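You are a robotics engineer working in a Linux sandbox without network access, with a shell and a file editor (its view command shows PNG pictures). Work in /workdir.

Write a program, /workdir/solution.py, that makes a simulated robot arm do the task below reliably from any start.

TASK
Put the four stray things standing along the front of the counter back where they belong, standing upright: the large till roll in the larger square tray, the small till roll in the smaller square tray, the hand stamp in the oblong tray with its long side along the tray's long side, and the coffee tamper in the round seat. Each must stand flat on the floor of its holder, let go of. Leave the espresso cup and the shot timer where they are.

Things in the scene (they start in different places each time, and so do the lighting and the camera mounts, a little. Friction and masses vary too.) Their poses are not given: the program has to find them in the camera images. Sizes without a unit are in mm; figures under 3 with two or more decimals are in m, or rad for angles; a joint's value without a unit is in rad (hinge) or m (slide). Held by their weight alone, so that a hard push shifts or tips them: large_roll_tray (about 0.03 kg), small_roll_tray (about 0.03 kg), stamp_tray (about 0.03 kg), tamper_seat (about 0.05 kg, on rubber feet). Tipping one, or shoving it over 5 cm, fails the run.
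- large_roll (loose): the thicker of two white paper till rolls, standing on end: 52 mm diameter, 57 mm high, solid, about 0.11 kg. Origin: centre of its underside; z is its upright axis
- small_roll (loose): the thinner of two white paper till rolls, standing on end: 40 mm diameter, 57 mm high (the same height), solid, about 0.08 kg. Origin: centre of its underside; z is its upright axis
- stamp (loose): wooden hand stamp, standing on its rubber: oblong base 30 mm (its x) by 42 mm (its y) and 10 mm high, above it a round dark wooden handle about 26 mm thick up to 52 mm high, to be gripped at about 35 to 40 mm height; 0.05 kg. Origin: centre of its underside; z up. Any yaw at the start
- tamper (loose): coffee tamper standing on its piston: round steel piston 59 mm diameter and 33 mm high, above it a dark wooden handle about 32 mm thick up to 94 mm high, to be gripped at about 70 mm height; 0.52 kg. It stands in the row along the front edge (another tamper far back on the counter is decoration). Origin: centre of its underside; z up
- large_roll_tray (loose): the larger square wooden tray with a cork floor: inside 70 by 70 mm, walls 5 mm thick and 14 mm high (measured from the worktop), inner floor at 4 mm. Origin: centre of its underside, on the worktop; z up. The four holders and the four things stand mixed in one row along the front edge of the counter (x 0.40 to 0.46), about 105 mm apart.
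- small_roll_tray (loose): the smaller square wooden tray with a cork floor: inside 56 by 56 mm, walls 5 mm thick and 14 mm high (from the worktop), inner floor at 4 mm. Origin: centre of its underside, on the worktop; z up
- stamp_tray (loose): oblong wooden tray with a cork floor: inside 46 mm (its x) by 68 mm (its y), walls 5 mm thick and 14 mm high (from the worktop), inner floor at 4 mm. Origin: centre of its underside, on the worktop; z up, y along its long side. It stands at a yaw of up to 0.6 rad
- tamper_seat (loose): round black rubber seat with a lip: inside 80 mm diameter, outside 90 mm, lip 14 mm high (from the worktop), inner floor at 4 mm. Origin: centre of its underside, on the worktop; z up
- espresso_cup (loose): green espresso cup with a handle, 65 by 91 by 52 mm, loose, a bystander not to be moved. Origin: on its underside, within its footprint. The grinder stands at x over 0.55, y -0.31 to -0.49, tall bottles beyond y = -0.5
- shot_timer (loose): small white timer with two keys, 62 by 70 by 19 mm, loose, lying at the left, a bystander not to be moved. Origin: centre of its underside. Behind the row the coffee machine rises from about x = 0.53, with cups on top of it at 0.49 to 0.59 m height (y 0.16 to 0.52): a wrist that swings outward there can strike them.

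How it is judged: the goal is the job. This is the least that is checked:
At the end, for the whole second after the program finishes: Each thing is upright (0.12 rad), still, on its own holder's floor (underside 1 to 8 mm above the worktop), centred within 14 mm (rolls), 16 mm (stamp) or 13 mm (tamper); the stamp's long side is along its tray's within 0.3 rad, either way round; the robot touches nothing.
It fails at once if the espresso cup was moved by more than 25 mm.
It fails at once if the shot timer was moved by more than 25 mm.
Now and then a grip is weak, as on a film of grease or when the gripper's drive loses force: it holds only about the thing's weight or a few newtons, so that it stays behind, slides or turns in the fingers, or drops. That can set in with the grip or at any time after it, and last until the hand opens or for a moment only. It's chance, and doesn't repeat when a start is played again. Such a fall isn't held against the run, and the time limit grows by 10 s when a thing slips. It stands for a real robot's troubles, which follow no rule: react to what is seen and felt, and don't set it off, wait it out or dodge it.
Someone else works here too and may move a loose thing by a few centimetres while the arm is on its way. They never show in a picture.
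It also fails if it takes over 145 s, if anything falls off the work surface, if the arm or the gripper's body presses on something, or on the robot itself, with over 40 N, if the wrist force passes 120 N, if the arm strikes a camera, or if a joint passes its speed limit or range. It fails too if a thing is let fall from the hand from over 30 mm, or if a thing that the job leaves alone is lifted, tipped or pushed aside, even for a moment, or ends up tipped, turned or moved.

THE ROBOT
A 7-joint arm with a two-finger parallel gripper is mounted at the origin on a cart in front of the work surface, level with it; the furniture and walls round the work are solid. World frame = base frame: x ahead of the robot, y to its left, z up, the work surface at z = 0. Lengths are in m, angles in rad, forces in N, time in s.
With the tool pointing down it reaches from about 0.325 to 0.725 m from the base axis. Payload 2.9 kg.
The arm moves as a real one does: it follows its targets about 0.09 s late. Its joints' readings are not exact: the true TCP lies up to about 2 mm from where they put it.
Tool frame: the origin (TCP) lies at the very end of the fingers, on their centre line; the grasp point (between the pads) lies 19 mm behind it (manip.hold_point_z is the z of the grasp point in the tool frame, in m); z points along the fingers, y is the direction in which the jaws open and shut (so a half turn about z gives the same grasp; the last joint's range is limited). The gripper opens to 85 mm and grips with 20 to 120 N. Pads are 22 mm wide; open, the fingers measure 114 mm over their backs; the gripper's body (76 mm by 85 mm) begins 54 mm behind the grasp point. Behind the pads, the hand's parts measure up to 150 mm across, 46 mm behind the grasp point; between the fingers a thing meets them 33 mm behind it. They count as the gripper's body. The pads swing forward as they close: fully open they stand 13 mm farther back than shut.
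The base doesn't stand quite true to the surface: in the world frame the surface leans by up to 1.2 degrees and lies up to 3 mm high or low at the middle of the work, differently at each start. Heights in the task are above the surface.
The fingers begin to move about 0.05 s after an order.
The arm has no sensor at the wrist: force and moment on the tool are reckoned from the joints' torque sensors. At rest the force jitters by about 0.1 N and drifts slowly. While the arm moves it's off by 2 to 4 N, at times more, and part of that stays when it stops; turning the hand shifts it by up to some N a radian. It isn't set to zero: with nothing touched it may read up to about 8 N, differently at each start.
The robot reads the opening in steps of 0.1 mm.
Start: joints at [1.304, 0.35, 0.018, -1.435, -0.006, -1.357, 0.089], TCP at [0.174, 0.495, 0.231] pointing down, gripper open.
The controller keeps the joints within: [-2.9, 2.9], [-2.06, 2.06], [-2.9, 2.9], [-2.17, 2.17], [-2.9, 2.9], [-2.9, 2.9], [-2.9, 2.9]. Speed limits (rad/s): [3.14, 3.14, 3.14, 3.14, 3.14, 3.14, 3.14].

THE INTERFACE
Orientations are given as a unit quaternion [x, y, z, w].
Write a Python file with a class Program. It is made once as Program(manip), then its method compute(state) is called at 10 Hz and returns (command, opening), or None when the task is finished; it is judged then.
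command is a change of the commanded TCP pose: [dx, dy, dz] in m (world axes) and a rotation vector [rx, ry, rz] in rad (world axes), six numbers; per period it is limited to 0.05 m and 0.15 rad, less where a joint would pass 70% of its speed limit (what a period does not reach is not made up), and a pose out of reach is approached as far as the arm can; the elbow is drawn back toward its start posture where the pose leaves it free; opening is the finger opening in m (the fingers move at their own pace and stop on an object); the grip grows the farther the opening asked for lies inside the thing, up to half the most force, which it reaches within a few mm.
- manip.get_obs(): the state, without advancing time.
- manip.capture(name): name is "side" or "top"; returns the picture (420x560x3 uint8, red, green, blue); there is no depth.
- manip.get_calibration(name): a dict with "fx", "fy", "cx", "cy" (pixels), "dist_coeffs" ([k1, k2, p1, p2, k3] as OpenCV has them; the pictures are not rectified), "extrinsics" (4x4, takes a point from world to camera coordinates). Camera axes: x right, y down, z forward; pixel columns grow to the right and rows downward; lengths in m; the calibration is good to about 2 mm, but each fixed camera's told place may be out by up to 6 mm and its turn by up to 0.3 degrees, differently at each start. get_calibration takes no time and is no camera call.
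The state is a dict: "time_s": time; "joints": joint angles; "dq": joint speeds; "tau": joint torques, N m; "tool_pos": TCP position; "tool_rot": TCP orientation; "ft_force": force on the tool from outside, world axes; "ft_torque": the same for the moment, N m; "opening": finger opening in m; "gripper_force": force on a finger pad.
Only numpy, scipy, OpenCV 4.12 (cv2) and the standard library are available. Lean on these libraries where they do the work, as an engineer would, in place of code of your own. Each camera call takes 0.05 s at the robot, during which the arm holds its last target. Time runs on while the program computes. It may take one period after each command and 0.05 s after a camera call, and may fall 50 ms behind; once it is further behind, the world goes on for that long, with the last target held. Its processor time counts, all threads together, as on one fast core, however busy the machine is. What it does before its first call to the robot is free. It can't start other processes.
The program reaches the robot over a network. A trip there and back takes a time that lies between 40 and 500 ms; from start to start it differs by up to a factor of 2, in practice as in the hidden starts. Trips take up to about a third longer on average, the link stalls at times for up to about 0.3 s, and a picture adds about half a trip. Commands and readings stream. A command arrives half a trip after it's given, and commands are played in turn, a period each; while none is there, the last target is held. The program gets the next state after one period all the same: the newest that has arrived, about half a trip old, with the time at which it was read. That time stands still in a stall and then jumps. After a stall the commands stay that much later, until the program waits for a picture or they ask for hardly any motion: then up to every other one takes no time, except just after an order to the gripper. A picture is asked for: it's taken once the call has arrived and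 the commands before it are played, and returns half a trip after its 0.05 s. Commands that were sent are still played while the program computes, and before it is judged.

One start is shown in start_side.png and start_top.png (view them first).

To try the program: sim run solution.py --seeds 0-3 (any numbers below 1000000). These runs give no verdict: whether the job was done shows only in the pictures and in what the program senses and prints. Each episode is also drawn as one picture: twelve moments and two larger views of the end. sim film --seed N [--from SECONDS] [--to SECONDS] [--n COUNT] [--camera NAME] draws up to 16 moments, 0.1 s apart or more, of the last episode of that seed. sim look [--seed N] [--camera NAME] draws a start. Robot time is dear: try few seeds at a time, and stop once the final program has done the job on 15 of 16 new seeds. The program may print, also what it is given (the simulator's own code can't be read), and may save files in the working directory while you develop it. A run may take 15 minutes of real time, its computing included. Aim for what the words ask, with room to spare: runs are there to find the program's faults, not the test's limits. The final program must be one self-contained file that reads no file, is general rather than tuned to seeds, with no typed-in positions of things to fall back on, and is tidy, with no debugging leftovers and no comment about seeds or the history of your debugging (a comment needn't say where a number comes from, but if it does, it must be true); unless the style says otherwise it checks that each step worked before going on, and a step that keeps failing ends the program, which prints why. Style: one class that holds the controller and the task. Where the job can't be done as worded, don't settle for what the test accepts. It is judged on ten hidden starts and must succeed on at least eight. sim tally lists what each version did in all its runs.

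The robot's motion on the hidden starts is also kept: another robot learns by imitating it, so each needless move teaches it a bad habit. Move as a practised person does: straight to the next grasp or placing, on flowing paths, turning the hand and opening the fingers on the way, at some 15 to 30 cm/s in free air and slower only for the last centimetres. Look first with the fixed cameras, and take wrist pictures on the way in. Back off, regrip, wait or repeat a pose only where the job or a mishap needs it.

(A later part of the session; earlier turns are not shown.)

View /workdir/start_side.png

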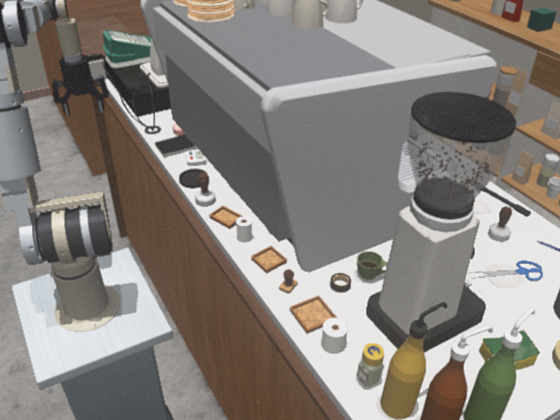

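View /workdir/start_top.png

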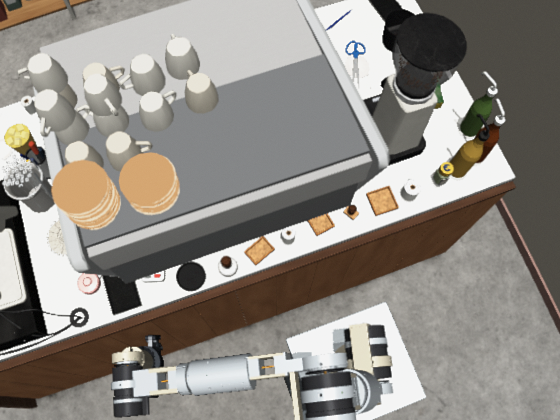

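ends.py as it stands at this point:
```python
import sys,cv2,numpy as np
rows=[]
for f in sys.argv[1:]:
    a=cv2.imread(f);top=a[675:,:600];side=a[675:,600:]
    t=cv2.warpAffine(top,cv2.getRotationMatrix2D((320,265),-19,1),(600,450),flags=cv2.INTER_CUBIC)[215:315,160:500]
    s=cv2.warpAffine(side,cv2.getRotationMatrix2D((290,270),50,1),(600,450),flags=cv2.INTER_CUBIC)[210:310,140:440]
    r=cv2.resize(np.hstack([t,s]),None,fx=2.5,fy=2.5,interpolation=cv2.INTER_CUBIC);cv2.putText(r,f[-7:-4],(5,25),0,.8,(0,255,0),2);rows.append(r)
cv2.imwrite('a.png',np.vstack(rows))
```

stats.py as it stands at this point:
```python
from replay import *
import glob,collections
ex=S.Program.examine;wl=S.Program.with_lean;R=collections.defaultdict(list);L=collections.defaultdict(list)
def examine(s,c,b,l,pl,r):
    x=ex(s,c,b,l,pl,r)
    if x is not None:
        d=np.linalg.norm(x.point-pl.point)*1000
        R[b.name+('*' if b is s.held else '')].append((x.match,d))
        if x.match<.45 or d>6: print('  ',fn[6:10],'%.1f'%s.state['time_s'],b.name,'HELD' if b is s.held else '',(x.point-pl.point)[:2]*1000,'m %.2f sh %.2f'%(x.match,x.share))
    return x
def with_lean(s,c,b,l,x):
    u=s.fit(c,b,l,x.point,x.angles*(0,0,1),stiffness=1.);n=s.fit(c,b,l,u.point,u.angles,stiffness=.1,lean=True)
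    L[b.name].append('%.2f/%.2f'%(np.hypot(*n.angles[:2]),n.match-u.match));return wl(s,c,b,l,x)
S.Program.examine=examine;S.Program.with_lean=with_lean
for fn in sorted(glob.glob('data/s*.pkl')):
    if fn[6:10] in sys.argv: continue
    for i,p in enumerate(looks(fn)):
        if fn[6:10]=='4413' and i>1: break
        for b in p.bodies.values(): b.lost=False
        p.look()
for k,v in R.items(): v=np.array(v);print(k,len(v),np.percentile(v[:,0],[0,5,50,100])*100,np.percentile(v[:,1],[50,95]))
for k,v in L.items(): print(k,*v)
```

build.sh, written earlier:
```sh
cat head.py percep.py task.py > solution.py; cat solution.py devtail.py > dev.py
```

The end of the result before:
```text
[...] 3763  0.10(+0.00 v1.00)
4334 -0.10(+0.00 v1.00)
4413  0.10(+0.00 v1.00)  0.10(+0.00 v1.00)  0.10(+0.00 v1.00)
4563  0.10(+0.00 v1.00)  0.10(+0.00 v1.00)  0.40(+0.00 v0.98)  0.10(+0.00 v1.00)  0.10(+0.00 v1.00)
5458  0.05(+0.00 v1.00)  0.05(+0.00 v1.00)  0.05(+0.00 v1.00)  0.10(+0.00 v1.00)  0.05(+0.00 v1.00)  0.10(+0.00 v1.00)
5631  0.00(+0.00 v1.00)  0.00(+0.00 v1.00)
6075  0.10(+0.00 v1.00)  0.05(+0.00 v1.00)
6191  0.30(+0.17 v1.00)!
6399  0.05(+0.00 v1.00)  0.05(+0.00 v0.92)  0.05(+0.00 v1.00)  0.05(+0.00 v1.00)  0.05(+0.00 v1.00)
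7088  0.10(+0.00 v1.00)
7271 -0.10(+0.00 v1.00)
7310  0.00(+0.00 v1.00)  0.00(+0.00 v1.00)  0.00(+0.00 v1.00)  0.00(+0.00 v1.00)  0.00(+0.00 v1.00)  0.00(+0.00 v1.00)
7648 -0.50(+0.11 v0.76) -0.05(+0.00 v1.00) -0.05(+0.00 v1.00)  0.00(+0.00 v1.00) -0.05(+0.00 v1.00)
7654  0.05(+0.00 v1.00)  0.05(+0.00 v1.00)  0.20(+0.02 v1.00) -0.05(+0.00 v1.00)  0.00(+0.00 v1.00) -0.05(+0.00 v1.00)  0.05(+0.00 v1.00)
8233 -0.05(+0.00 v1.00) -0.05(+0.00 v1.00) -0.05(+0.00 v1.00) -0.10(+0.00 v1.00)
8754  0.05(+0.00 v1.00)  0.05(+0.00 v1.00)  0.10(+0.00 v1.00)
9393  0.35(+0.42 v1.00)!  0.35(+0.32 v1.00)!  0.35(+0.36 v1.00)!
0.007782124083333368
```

```bash
cd /workdir && export OMP_NUM_THREADS=1; cat > yawtail.py <<'E'
_D = Program
class Program(_D):
    def compute(s, st):
        if s.held is not None and s.held.name == "stamp" and s.held.tries == 1 and s.pose[2] > s.held_at[2] + 0.008:
            st = dict(st, gripper_force=5.0)
        return super().compute(st)
    def placing_pose(s):
        p = super().placing_pose(); t = s.held
        if t.name == "stamp" and t.tries == 2:
            key = int(abs(s.rec['cal']['side']['extrinsics'][0][3]) * 1e7)
            p = p + (0, 0, 0, 0.35 if key % 2 else -0.35)
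        return p
    def rest(s, body, level, spread=0.5 * MM):
        if body.name == "stamp" and spread == 1.5 * MM and body.tries == 2:
            print(' dev true skew %.2f' % -s.needed_turn(body)); body.angles[2] = body.home.angles[2]
        super().rest(body, level, spread)
E
sh build.sh; cat dev.py yawtail.py > yaw.py; sim run yaw.py --seeds 26,27,206 > o.txt 2>&1; cat o.txt; python3 ends.py $(grep -o '/workdir/pics/.*png' o.txt)
```

View /workdir/a.png

```text
seed 26: ran (43.71 s, 0.82 s of it while the program computed)
  peaks (forces smoothed over 0.04 s; joint_speed as a share of its limit): {'wrist_N': 18.5, 'joint_speed': 0.41}
  printed:
    The grip on the stamp feels weak.
    The stamp slipped from the fingers.
     dev true skew 0.35
    The stamp has turned.
    The small_roll touched too early.
    The small_roll has slid 9 mm in the fingers.
    All four things stand in their holders.
     dev rec 9393 touch ['~4', 1.7, '~3', 0.4, '~4', 0.3, '~3', '~12', -4.0, '~3', 0.4] {'large_roll': [-0.3, 0.4], 'small_roll': [1.6, 4.1], 'stamp': [-0.5, -0.8], 'tamper': [-1.7, 1.2]} yaw 0.00
seed 27: ran (41.77 s, 0.78 s of it while the program computed)
  peaks (forces smoothed over 0.04 s; joint_speed as a share of its limit): {'wrist_N': 17.18, 'joint_speed': 0.34}; upsets: ['large_roll was moved 32 mm at 1.5 s']
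  printed:
     dev t=2.5 large_roll [-26.4  17.9   0.3]  [0.0, 0.0, 0.0]
    The grip on the stamp feels weak.
    The stamp slipped from the fingers.
     dev true skew -0.35
    The stamp has turned.
    All four things stand in their holders.
     dev rec 2792 touch ['~3', 1.1, '~3', 0.8, '~3', 0.5, '~5', 1.0, '~3', 0.2] {'large_roll': [-0.5, 0.1], 'small_roll': [0.0, -0.1], 'stamp': [-0.1, -0.8], 'tamper': [0.1, 0.4]} yaw -0.00
seed 206: ran (45.97 s, 1.21 s of it while the program computed)
  peaks (forces smoothed over 0.04 s; joint_speed as a share of its limit): {'wrist_N': 21.37, 'joint_speed': 0.35}; upsets: ['large_roll was moved 22 mm at 18.1 s']
  printed:
    The grip on the stamp feels weak.
    The stamp slipped from the fingers.
     dev t=18.7 large_roll [-8.2 22.2  0.1]  [0.0, 0.0, 0.0]
     dev true skew 0.35
    The stamp has turned.
    All four things stand in their holders.
     dev rec 8233 touch ['~3', -0.4, '~4', 1.3, '~4', -1.3, '~3', 1.5, '~3', 1.0] {'large_roll': [-1.7, 0.7], 'small_roll': [-2.4, 0.3], 'stamp': [0.1, 0.1], 'tamper': [1.3, 0.5]} yaw 0.00
seed 26 drawn, picture: /workdir/pics/film_94_26.png
seed 27 drawn, picture: /workdir/pics/film_94_27.png
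seed 206 drawn, picture: /workdir/pics/film_94_206.png
3 run
```

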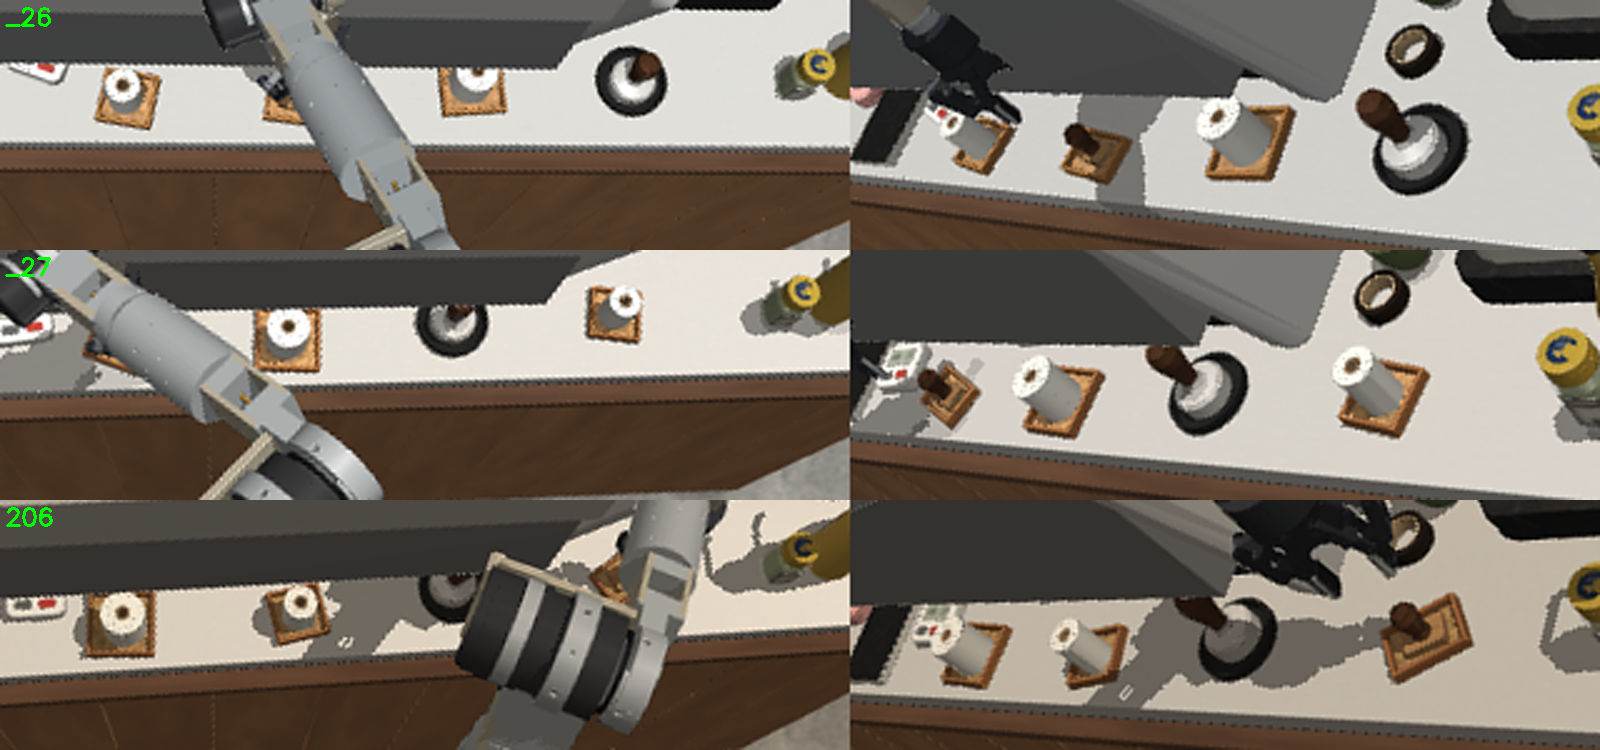

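```bash
cd /workdir && export OMP_NUM_THREADS=1; python3 - <<'E'
import pickle,numpy as np
log=pickle.load(open('data/s9393.pkl','rb'))['log']
print([(round(e[0]['time_s'],1),round(e[0]['gripper_force']),round(e[0]['opening']*1000,1)) for e in log if e[3]=='small_roll' and e[0]['gripper_force']<58])
E
python3 stats.py 6075 3763 | grep -v HELD | grep -E 'm (-|0\.[0-2])|\[ *-?[0-9]{2}\.|[ -][0-9]{2}\.[0-9]?\]' | head -40; awk 'length>116{print FNR": "length}' solution.py; md5sum solution.py; sim run solution.py --seeds 300-307 > o.txt 2>&1; grep -v drawn o.txt | sed 's/(forces.*limit)//'; python3 ends.py $(grep -o '/workdir/pics/.*png' o.txt)
```

View /workdir/a.png

```text
[(30.1, 53, 38.6)]
   0768 3.2 large_roll  [-31.4 -14.7] m 0.82 sh 1.00
   0768 3.2 large_roll  [-31.4 -14.7] m 0.82 sh 1.00
   0768 24.9 stamp  [-0.7  0.3] m 0.28 sh 1.00
   0768 33.9 stamp  [-0.9  0.3] m 0.26 sh 1.00
   1817 6.7 large_roll  [-12.6  22.4] m 1.08 sh 1.00
   1817 6.7 large_roll  [-12.6  22.4] m 1.08 sh 1.00
   2095 3.7 large_roll  [-16.3 -26.1] m 0.99 sh 0.99
   2095 3.7 large_roll  [-16.3 -26.1] m 0.99 sh 0.99
   2095 13.2 small_roll  [ -3.8 -57.8] m 0.64 sh 1.00
   2095 13.2 small_roll  [ -3.8 -57.8] m 0.64 sh 1.00
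   2792 2.5 stamp_tray  [2.  0.8] m -0.24 sh 0.64
   2792 2.5 large_roll  [-26.2  18.5] m 0.97 sh 1.00
   2792 2.5 large_roll  [-26.2  18.5] m 0.97 sh 1.00
   3040 8.7 large_roll  [19.8 -3.4] m 0.77 sh 1.00
   3040 8.7 large_roll  [19.8 -3.4] m 0.77 sh 1.00
   4563 25.0 tamper  [1.1 0.5] m 0.28 sh 1.00
   4563 28.8 tamper  [1.3 0.5] m 0.29 sh 1.00
   4563 31.4 tamper  [1.2 0.5] m 0.28 sh 1.00
   5458 6.8 large_roll  [-18.3 -10.7] m 0.58 sh 1.00
   5458 6.8 large_roll  [-18.3 -10.7] m 0.58 sh 1.00
   6399 19.1 large_roll  [30.4 17.5] m 0.84 sh 1.00
   6399 19.1 large_roll  [30.4 17.5] m 0.84 sh 1.00
   7088 3.8 large_roll  [20.4 18. ] m 1.04 sh 1.00
   7088 3.8 large_roll  [20.4 18. ] m 1.04 sh 1.00
   7271 18.1 large_roll  [10.9 -7.6] m -1.41 sh 1.00
   7310 6.9 large_roll  [-23.1  18.1] m 1.06 sh 1.00
   7310 6.9 large_roll  [-23.1  18.1] m 1.06 sh 1.00
   8233 3.8 small_roll_tray  [ 0.  -0.2] m 0.29 sh 1.00
   8233 18.7 stamp_tray  [ 3.9 15.8] m 0.68 sh 0.59
   8233 18.7 large_roll  [-8.2 22.3] m 1.06 sh 1.00
   8233 18.7 large_roll  [-8.2 22.3] m 1.06 sh 1.00
   8754 7.1 large_roll  [ 8.8 12.7] m 0.58 sh 1.00
   8754 7.1 large_roll  [ 8.8 12.7] m 0.58 sh 1.00
large_roll_tray 216 [ 34.7  62.3  97.7 113.2] [0.7 1.7]
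small_roll_tray 217 [ 29.4  68.5  96.8 129. ] [0.6 1.3]
stamp_tray 215 [-24.4  76.1  98.4 115.4] [0.7 1.9]
tamper_seat 191 [ 64.3  80.7  89.9 145.2] [0.6 2.1]
large_roll 201 [-141.5   63.2  100.5  119.2] [ 1.  27.2]
small_roll 181 [ 58.6  63.8  99.9 113.1] [1.  3.5]
stamp 180 [ 26.   48.7  87.7 119.2] [0.7 2.9]
6decc9799c384d1a51e28f58bbb13dc8  solution.py
seed 300: ran (31.12 s, 0.77 s of it while the program computed)
  peaks : {'wrist_N': 20.41, 'joint_speed': 0.35}; upsets: ['large_roll was moved 15 mm at 2.4 s']
  printed:
    The grip on the tamper feels weak.
    All four things stand in their holders.
seed 301: ran (30.89 s, 0.49 s of it while the program computed)
  peaks : {'wrist_N': 18.38, 'joint_speed': 0.33}; upsets: ['large_roll was moved 23 mm at 2.8 s']
  printed:
    All four things stand in their holders.
seed 302: ran (34.54 s, 0.44 s of it while the program computed)
  peaks : {'wrist_N': 35.02, 'joint_speed': 0.41}; upsets: ['large_roll was moved 35 mm at 9.2 s']
  printed:
    All four things stand in their holders.
seed 303: ran (30.7 s, 0.44 s of it while the program computed)
  peaks : {'wrist_N': 21.05, 'joint_speed': 0.3}
  printed:
    All four things stand in their holders.
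seed 304: ran (33.74 s, 0.43 s of it while the program computed)
  peaks : {'wrist_N': 16.49, 'joint_speed': 0.3}
  printed:
    All four things stand in their holders.
seed 305: ran (30.07 s, 0.48 s of it while the program computed)
  peaks : {'wrist_N': 15.93, 'joint_speed': 0.29}; upsets: ['large_roll was moved 32 mm at 2.7 s']
  printed:
    All four things stand in their holders.
seed 306: ran (34.21 s, 0.76 s of it while the program computed)
  peaks : {'wrist_N': 21.15, 'joint_speed': 0.45}; upsets: ['large_roll was moved 31 mm at 9.4 s']
  printed:
    All four things stand in their holders.
seed 307: ran (33.67 s, 0.46 s of it while the program computed)
  peaks : {'wrist_N': 30.03, 'joint_speed': 0.19}
  printed:
    All four things stand in their holders.
8 run
```

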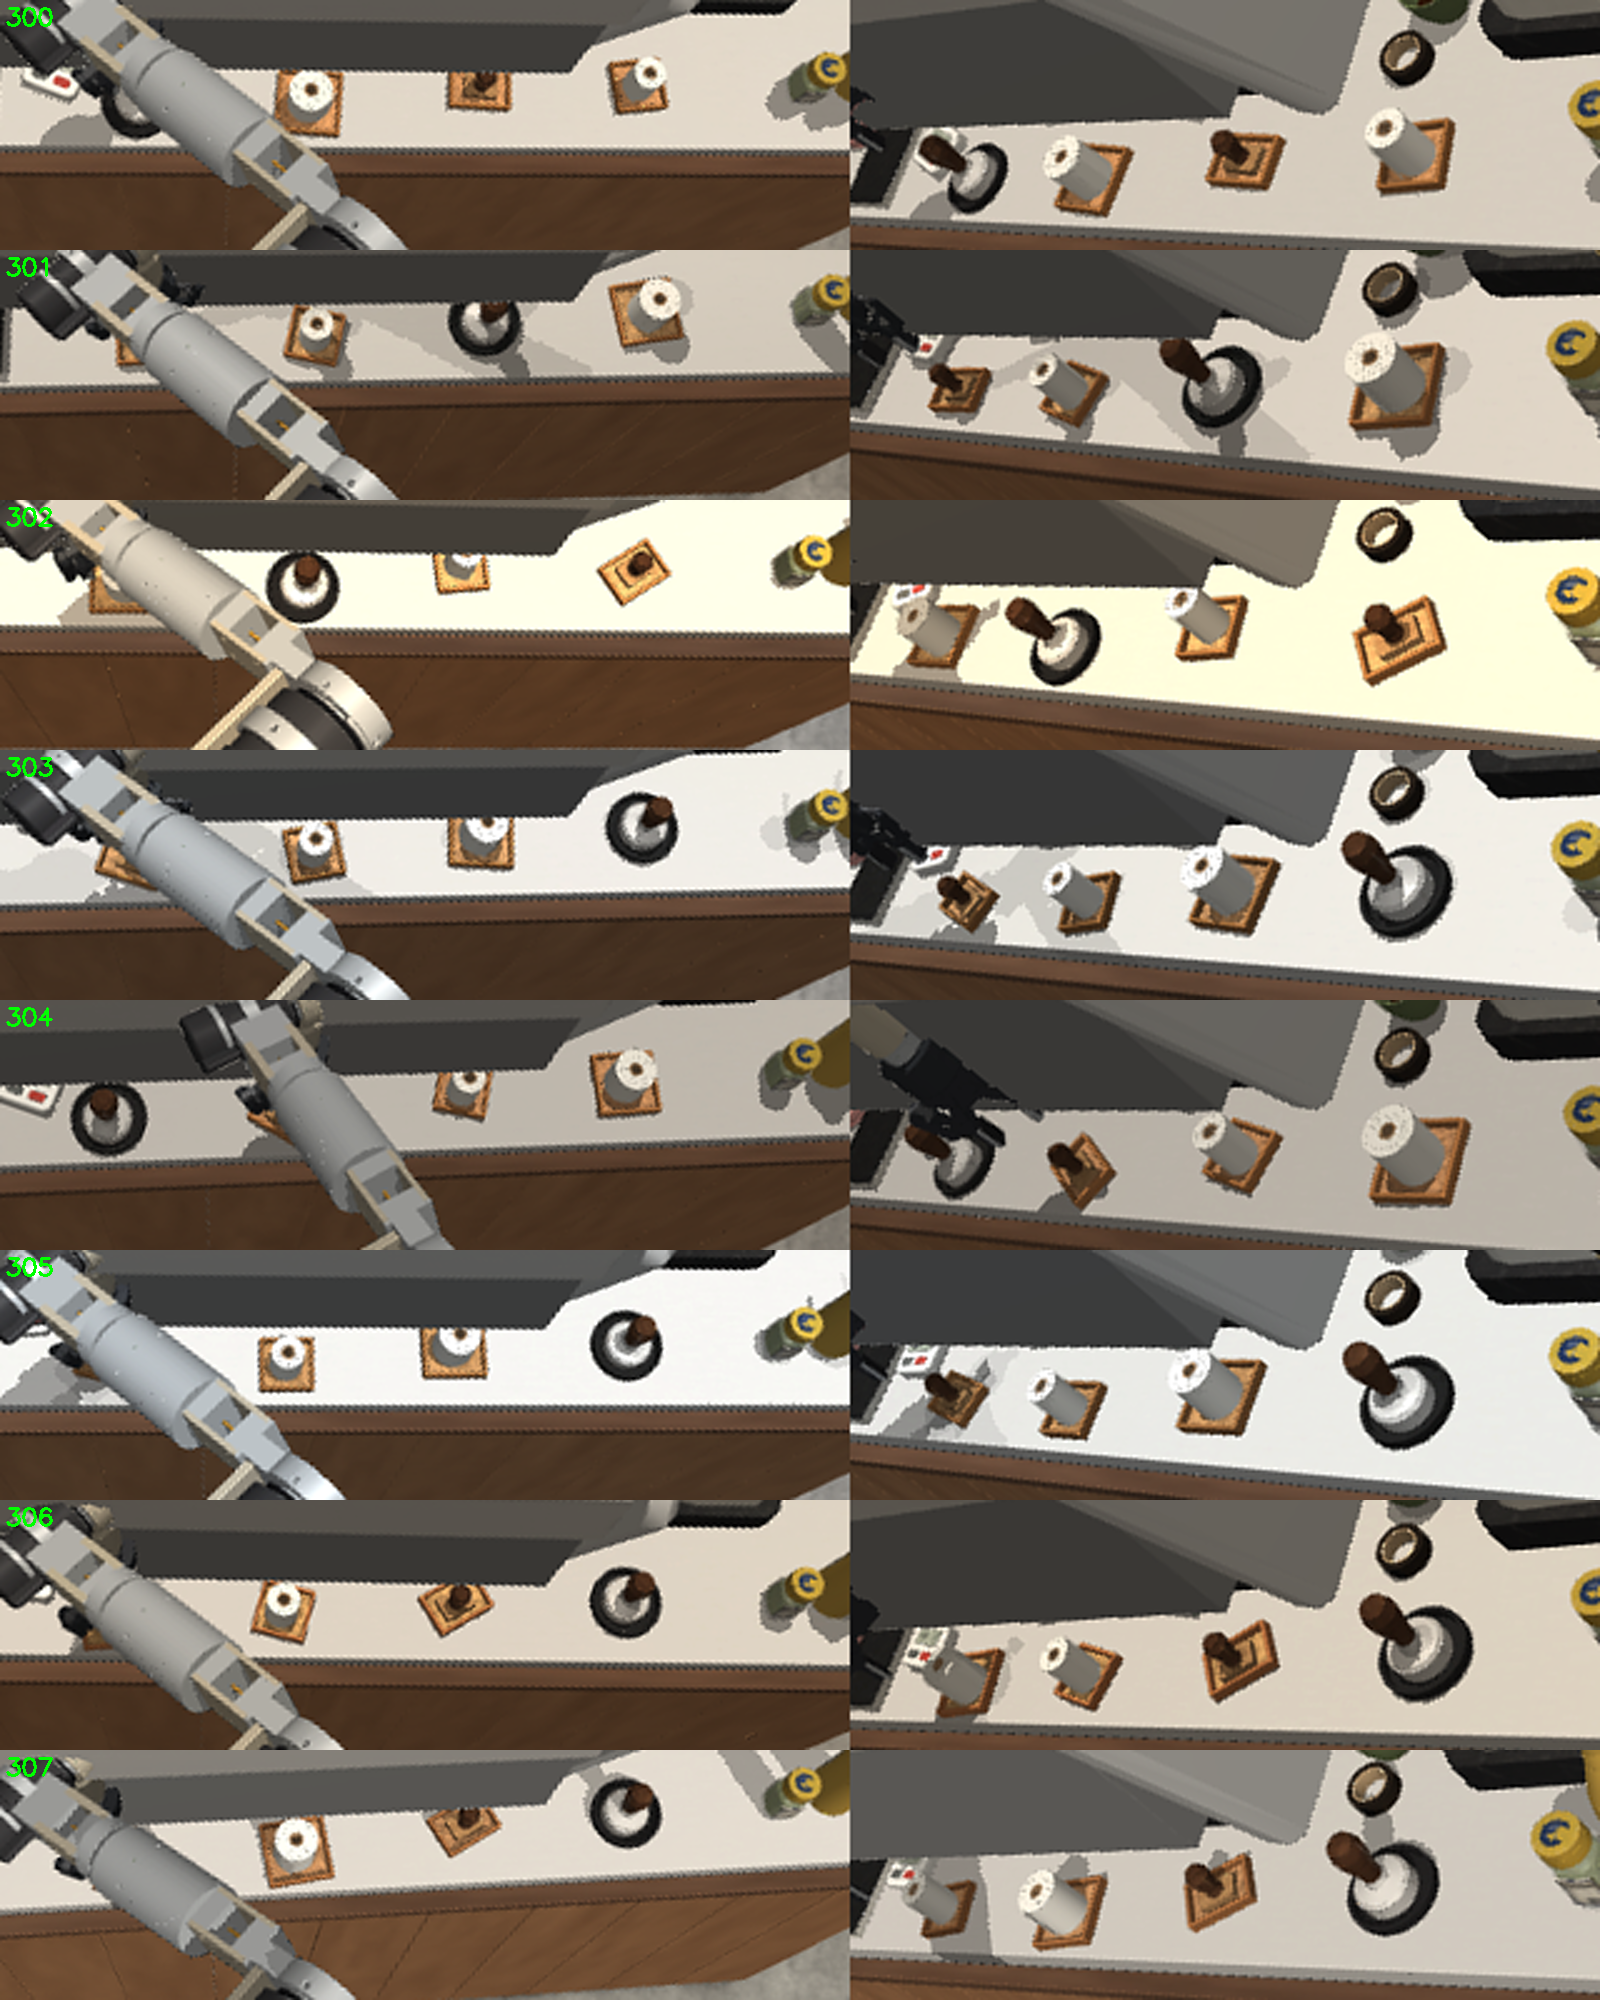

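```bash
cd /workdir && export OMP_NUM_THREADS=1; cp o.txt o_a.txt; md5sum solution.py; sim run solution.py --seeds 308-315 > o.txt 2>&1; grep -v drawn o.txt | sed 's/(forces.*limit)//'; python3 ends.py $(grep -o '/workdir/pics/.*png' o.txt)
```

View /workdir/a.png

```text
6decc9799c384d1a51e28f58bbb13dc8  solution.py
seed 308: ran (35.28 s, 0.46 s of it while the program computed)
  peaks : {'wrist_N': 22.34, 'joint_speed': 0.32}; upsets: ['large_roll was moved 21 mm at 9.2 s']
  printed:
    The grip on the small_roll feels weak.
    The grip on the stamp feels weak.
    The stamp slipped from the fingers.
    The grip on the tamper feels weak.
    All four things stand in their holders.
seed 309: ran (32.61 s, 0.41 s of it while the program computed)
  peaks : {'wrist_N': 31.42, 'joint_speed': 0.42}
  printed:
    All four things stand in their holders.
seed 310: ran (32.72 s, 0.45 s of it while the program computed)
  peaks : {'wrist_N': 20.74, 'joint_speed': 0.33}
  printed:
    All four things stand in their holders.
seed 311: ran (33.62 s, 0.5 s of it while the program computed)
  peaks : {'wrist_N': 17.88, 'joint_speed': 0.24}
  printed:
    All four things stand in their holders.
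seed 312: ran (30.84 s, 0.6 s of it while the program computed)
  peaks : {'wrist_N': 18.94, 'joint_speed': 0.21}; upsets: ['large_roll was moved 31 mm at 2.6 s']
  printed:
    All four things stand in their holders.
seed 313: ran (33.19 s, 0.6 s of it while the program computed)
  peaks : {'wrist_N': 21.92, 'joint_speed': 0.36}; upsets: ['large_roll was moved 16 mm at 2.6 s']
  printed:
    The grip on the small_roll feels weak.
    All four things stand in their holders.
seed 314: ran (35.95 s, 0.94 s of it while the program computed)
  peaks : {'wrist_N': 23.02, 'joint_speed': 0.41}; upsets: ['large_roll was moved 18 mm at 2.4 s']
  printed:
    All four things stand in their holders.
seed 315: ran (34.96 s, 0.54 s of it while the program computed)
  peaks : {'wrist_N': 25.14, 'joint_speed': 0.36}
  printed:
    The grip on the large_roll feels weak.
    All four things stand in their holders.
8 run
```

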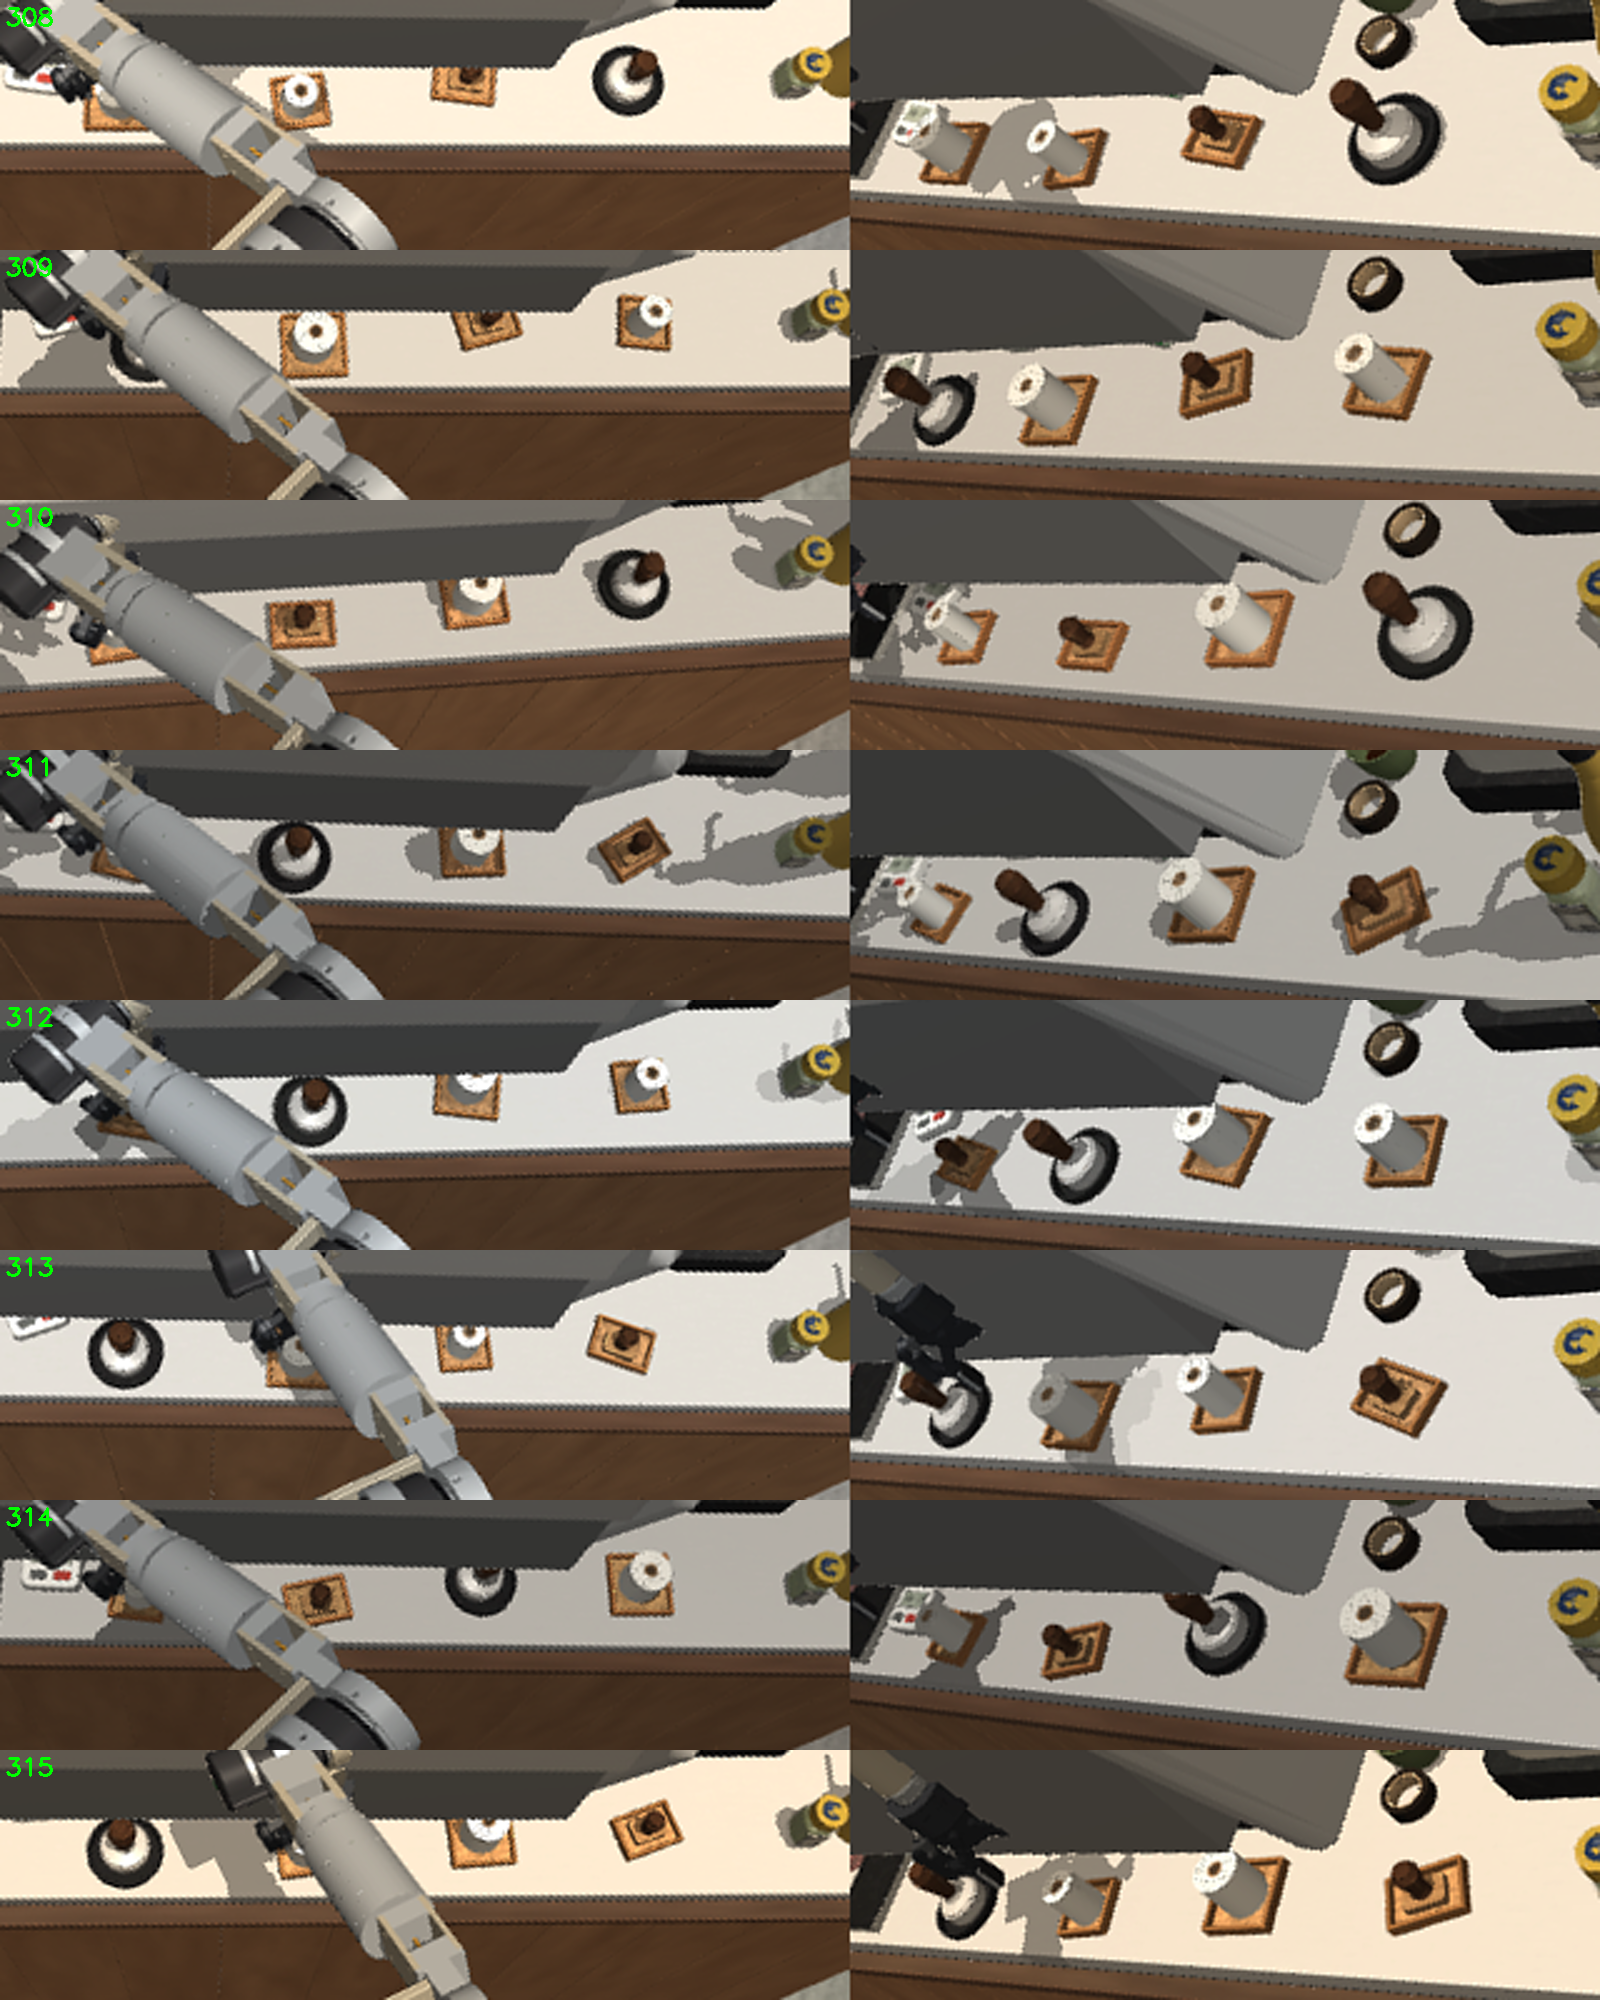

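```bash
cd /workdir && python3 - <<'E'
import re,cv2,numpy as np
fs=re.findall(r'/workdir/pics/\S+png',open('o_a.txt').read()+open('o.txt').read())
P=[(1245,160),(958,388),(1398,638),(968,900),(1082,1168),(957,1397),(1240,1660),(1220,1892),(1222,138),(1216,382),(1092,643),(1385,908),(965,1162),(1398,1397),(1076,1650),(1428,1895)]
M=cv2.invertAffineTransform(cv2.getRotationMatrix2D((290,270),50,1));T=[]
for f,(x,y) in zip(fs,P):
    u,v=(M@[x/2.5-340+140,(y%250)/2.5+210,1]).astype(int);s=cv2.imread(f)[675:,600:]
    t=cv2.resize(s[v-27:v+23,u-25:u+25],None,fx=8,fy=8,interpolation=cv2.INTER_CUBIC);t=np.uint8(255*(t/255)**.75);cv2.putText(t,f[-7:-4],(5,25),0,.8,(0,160,0),2);T.append(t)
cv2.imwrite('a.png',np.vstack([np.hstack(T[i:i+4]) for i in range(0,16,4)]))
E
sim tally | tail -25; grep -nE 'seed|debug|open\(|pickle' solution.py; wc -l solution.py
```

View /workdir/a.png

```text
versions 1-6: 28 runs
version 7, dev.py: 6 runs, on seeds 14-19; peak wrist force 47 N, highest fall 0 mm, largest shift of a thing to be left alone 0 mm
version 8, rim.py: 3 runs, on seeds 20-22; peak wrist force 39 N, highest fall 2 mm, largest shift of a thing to be left alone 0 mm
version 9, probe.py: 32 runs, on seeds 100-131; peak wrist force 1 N, highest fall 0 mm, largest shift of a thing to be left alone 0 mm
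version 10, dev.py: 4 runs, on seeds 20,23-25; peak wrist force 39 N, highest fall 2 mm, largest shift of a thing to be left alone 0 mm
version 11, rim.py: 2 runs, on seeds 21-22; peak wrist force 46 N, highest fall 927 mm, largest shift of a thing to be left alone 0 mm
version 12, rim.py: 2 runs, on seeds 21-22; peak wrist force 49 N, highest fall 1 mm, largest shift of a thing to be left alone 0 mm
version 13, rim.py: 1 runs, on seeds 21; peak wrist force 36 N, highest fall 0 mm, largest shift of a thing to be left alone 0 mm
version 14, solution.py: 8 runs, on seeds 200-207; peak wrist force 43 N, highest fall 0 mm, largest shift of a thing to be left alone 0 mm
version 15, dev.py: 2 runs, on seeds 204,206; peak wrist force 43 N, highest fall 0 mm, largest shift of a thing to be left alone 0 mm
version 16, yaw.py: 3 runs, on seeds 26-28; peak wrist force 24 N, highest fall 0 mm, largest shift of a thing to be left alone 0 mm
version 17, yaw.py: 3 runs, on seeds 26-27,206; peak wrist force 21 N, highest fall 1 mm, largest shift of a thing to be left alone 0 mm
version 18, solution.py as it stands: 16 runs, on seeds 300-315; peak wrist force 35 N, highest fall 0 mm, largest shift of a thing to be left alone 0 mm
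1027 solution.py
```

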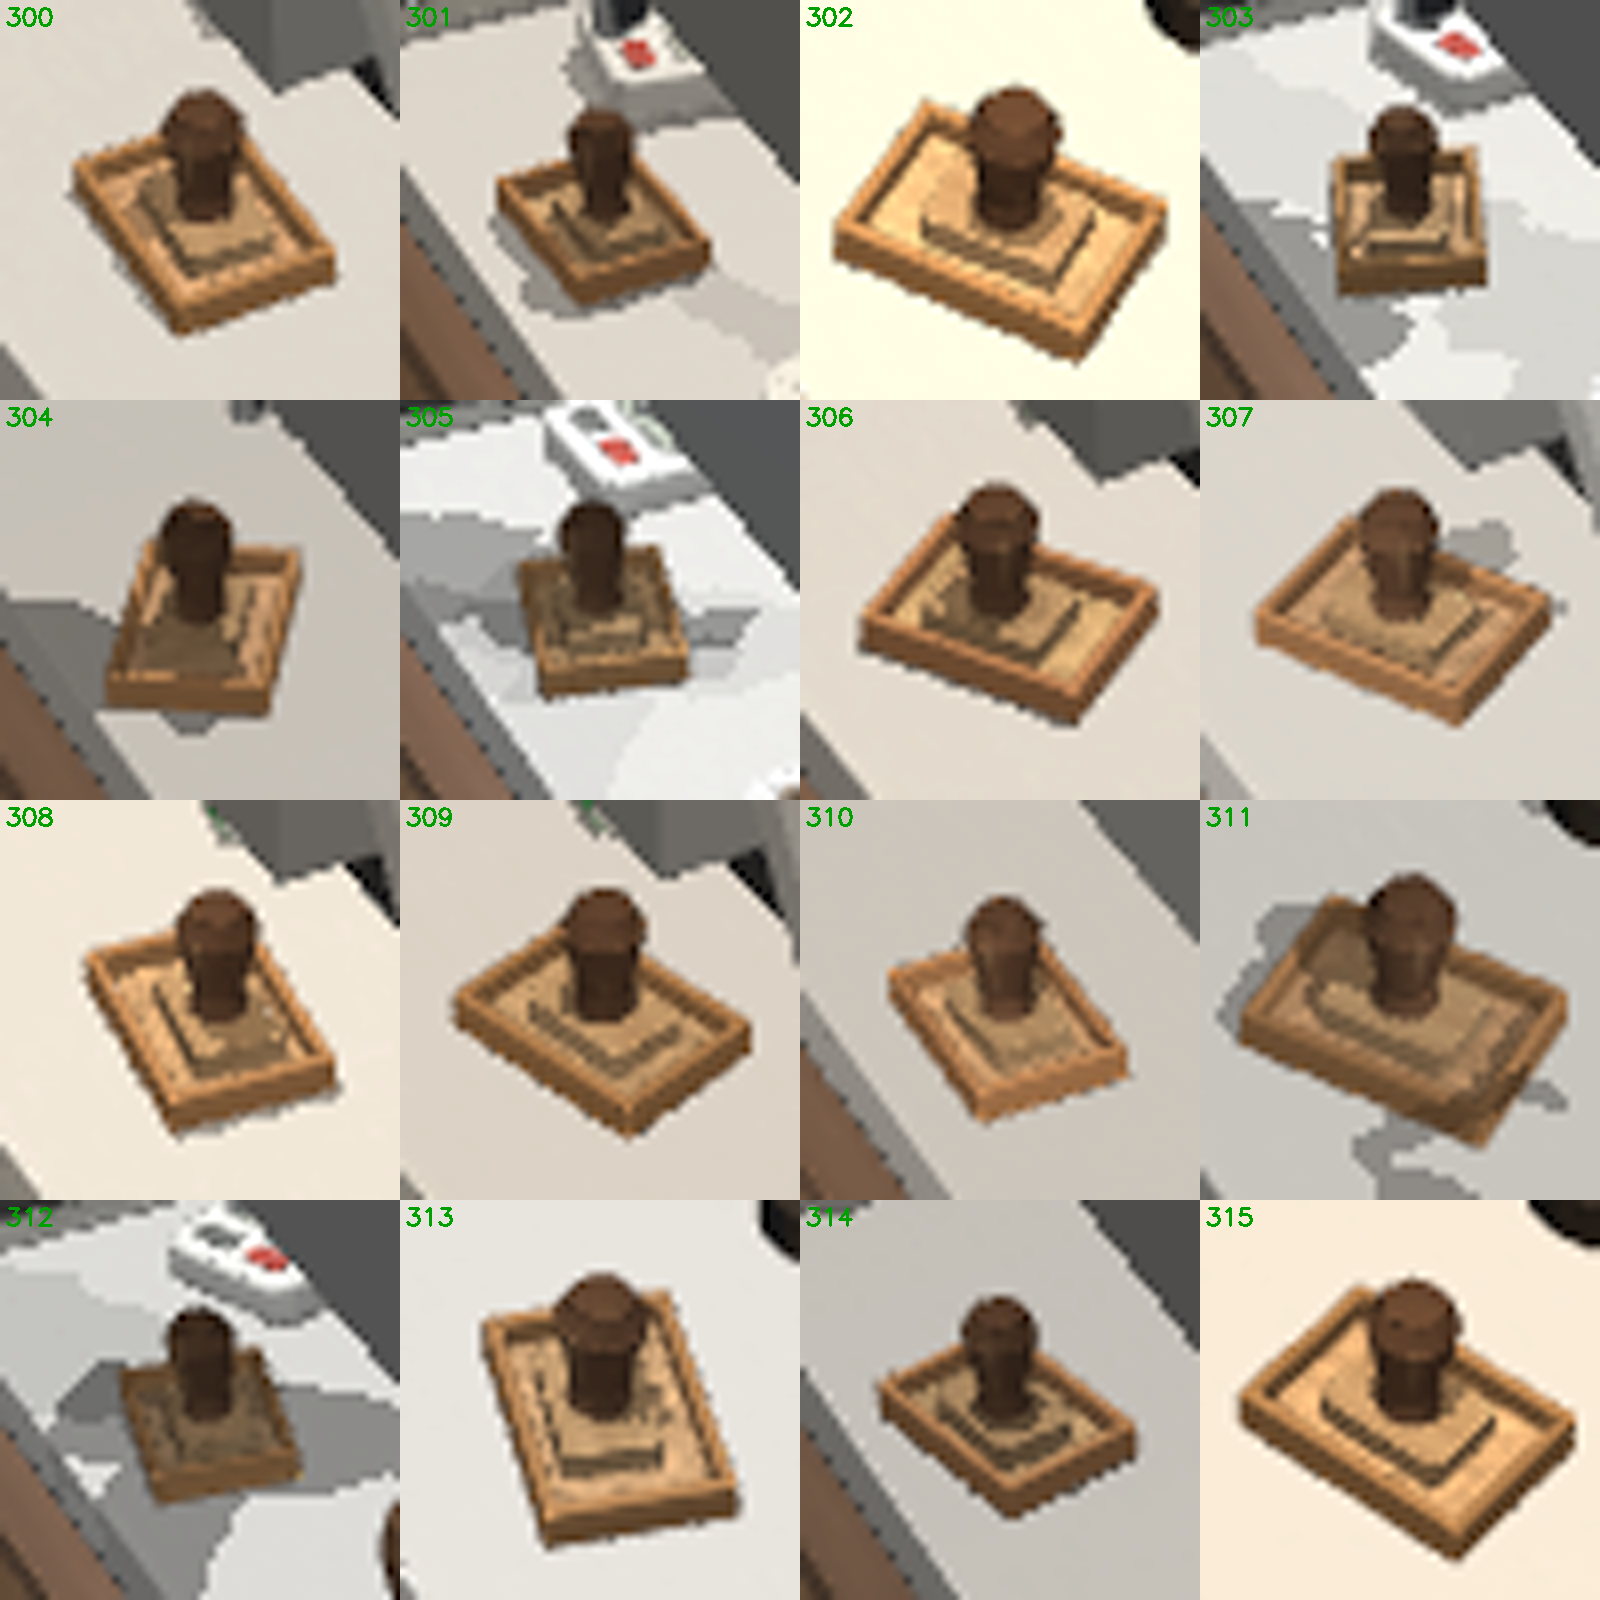

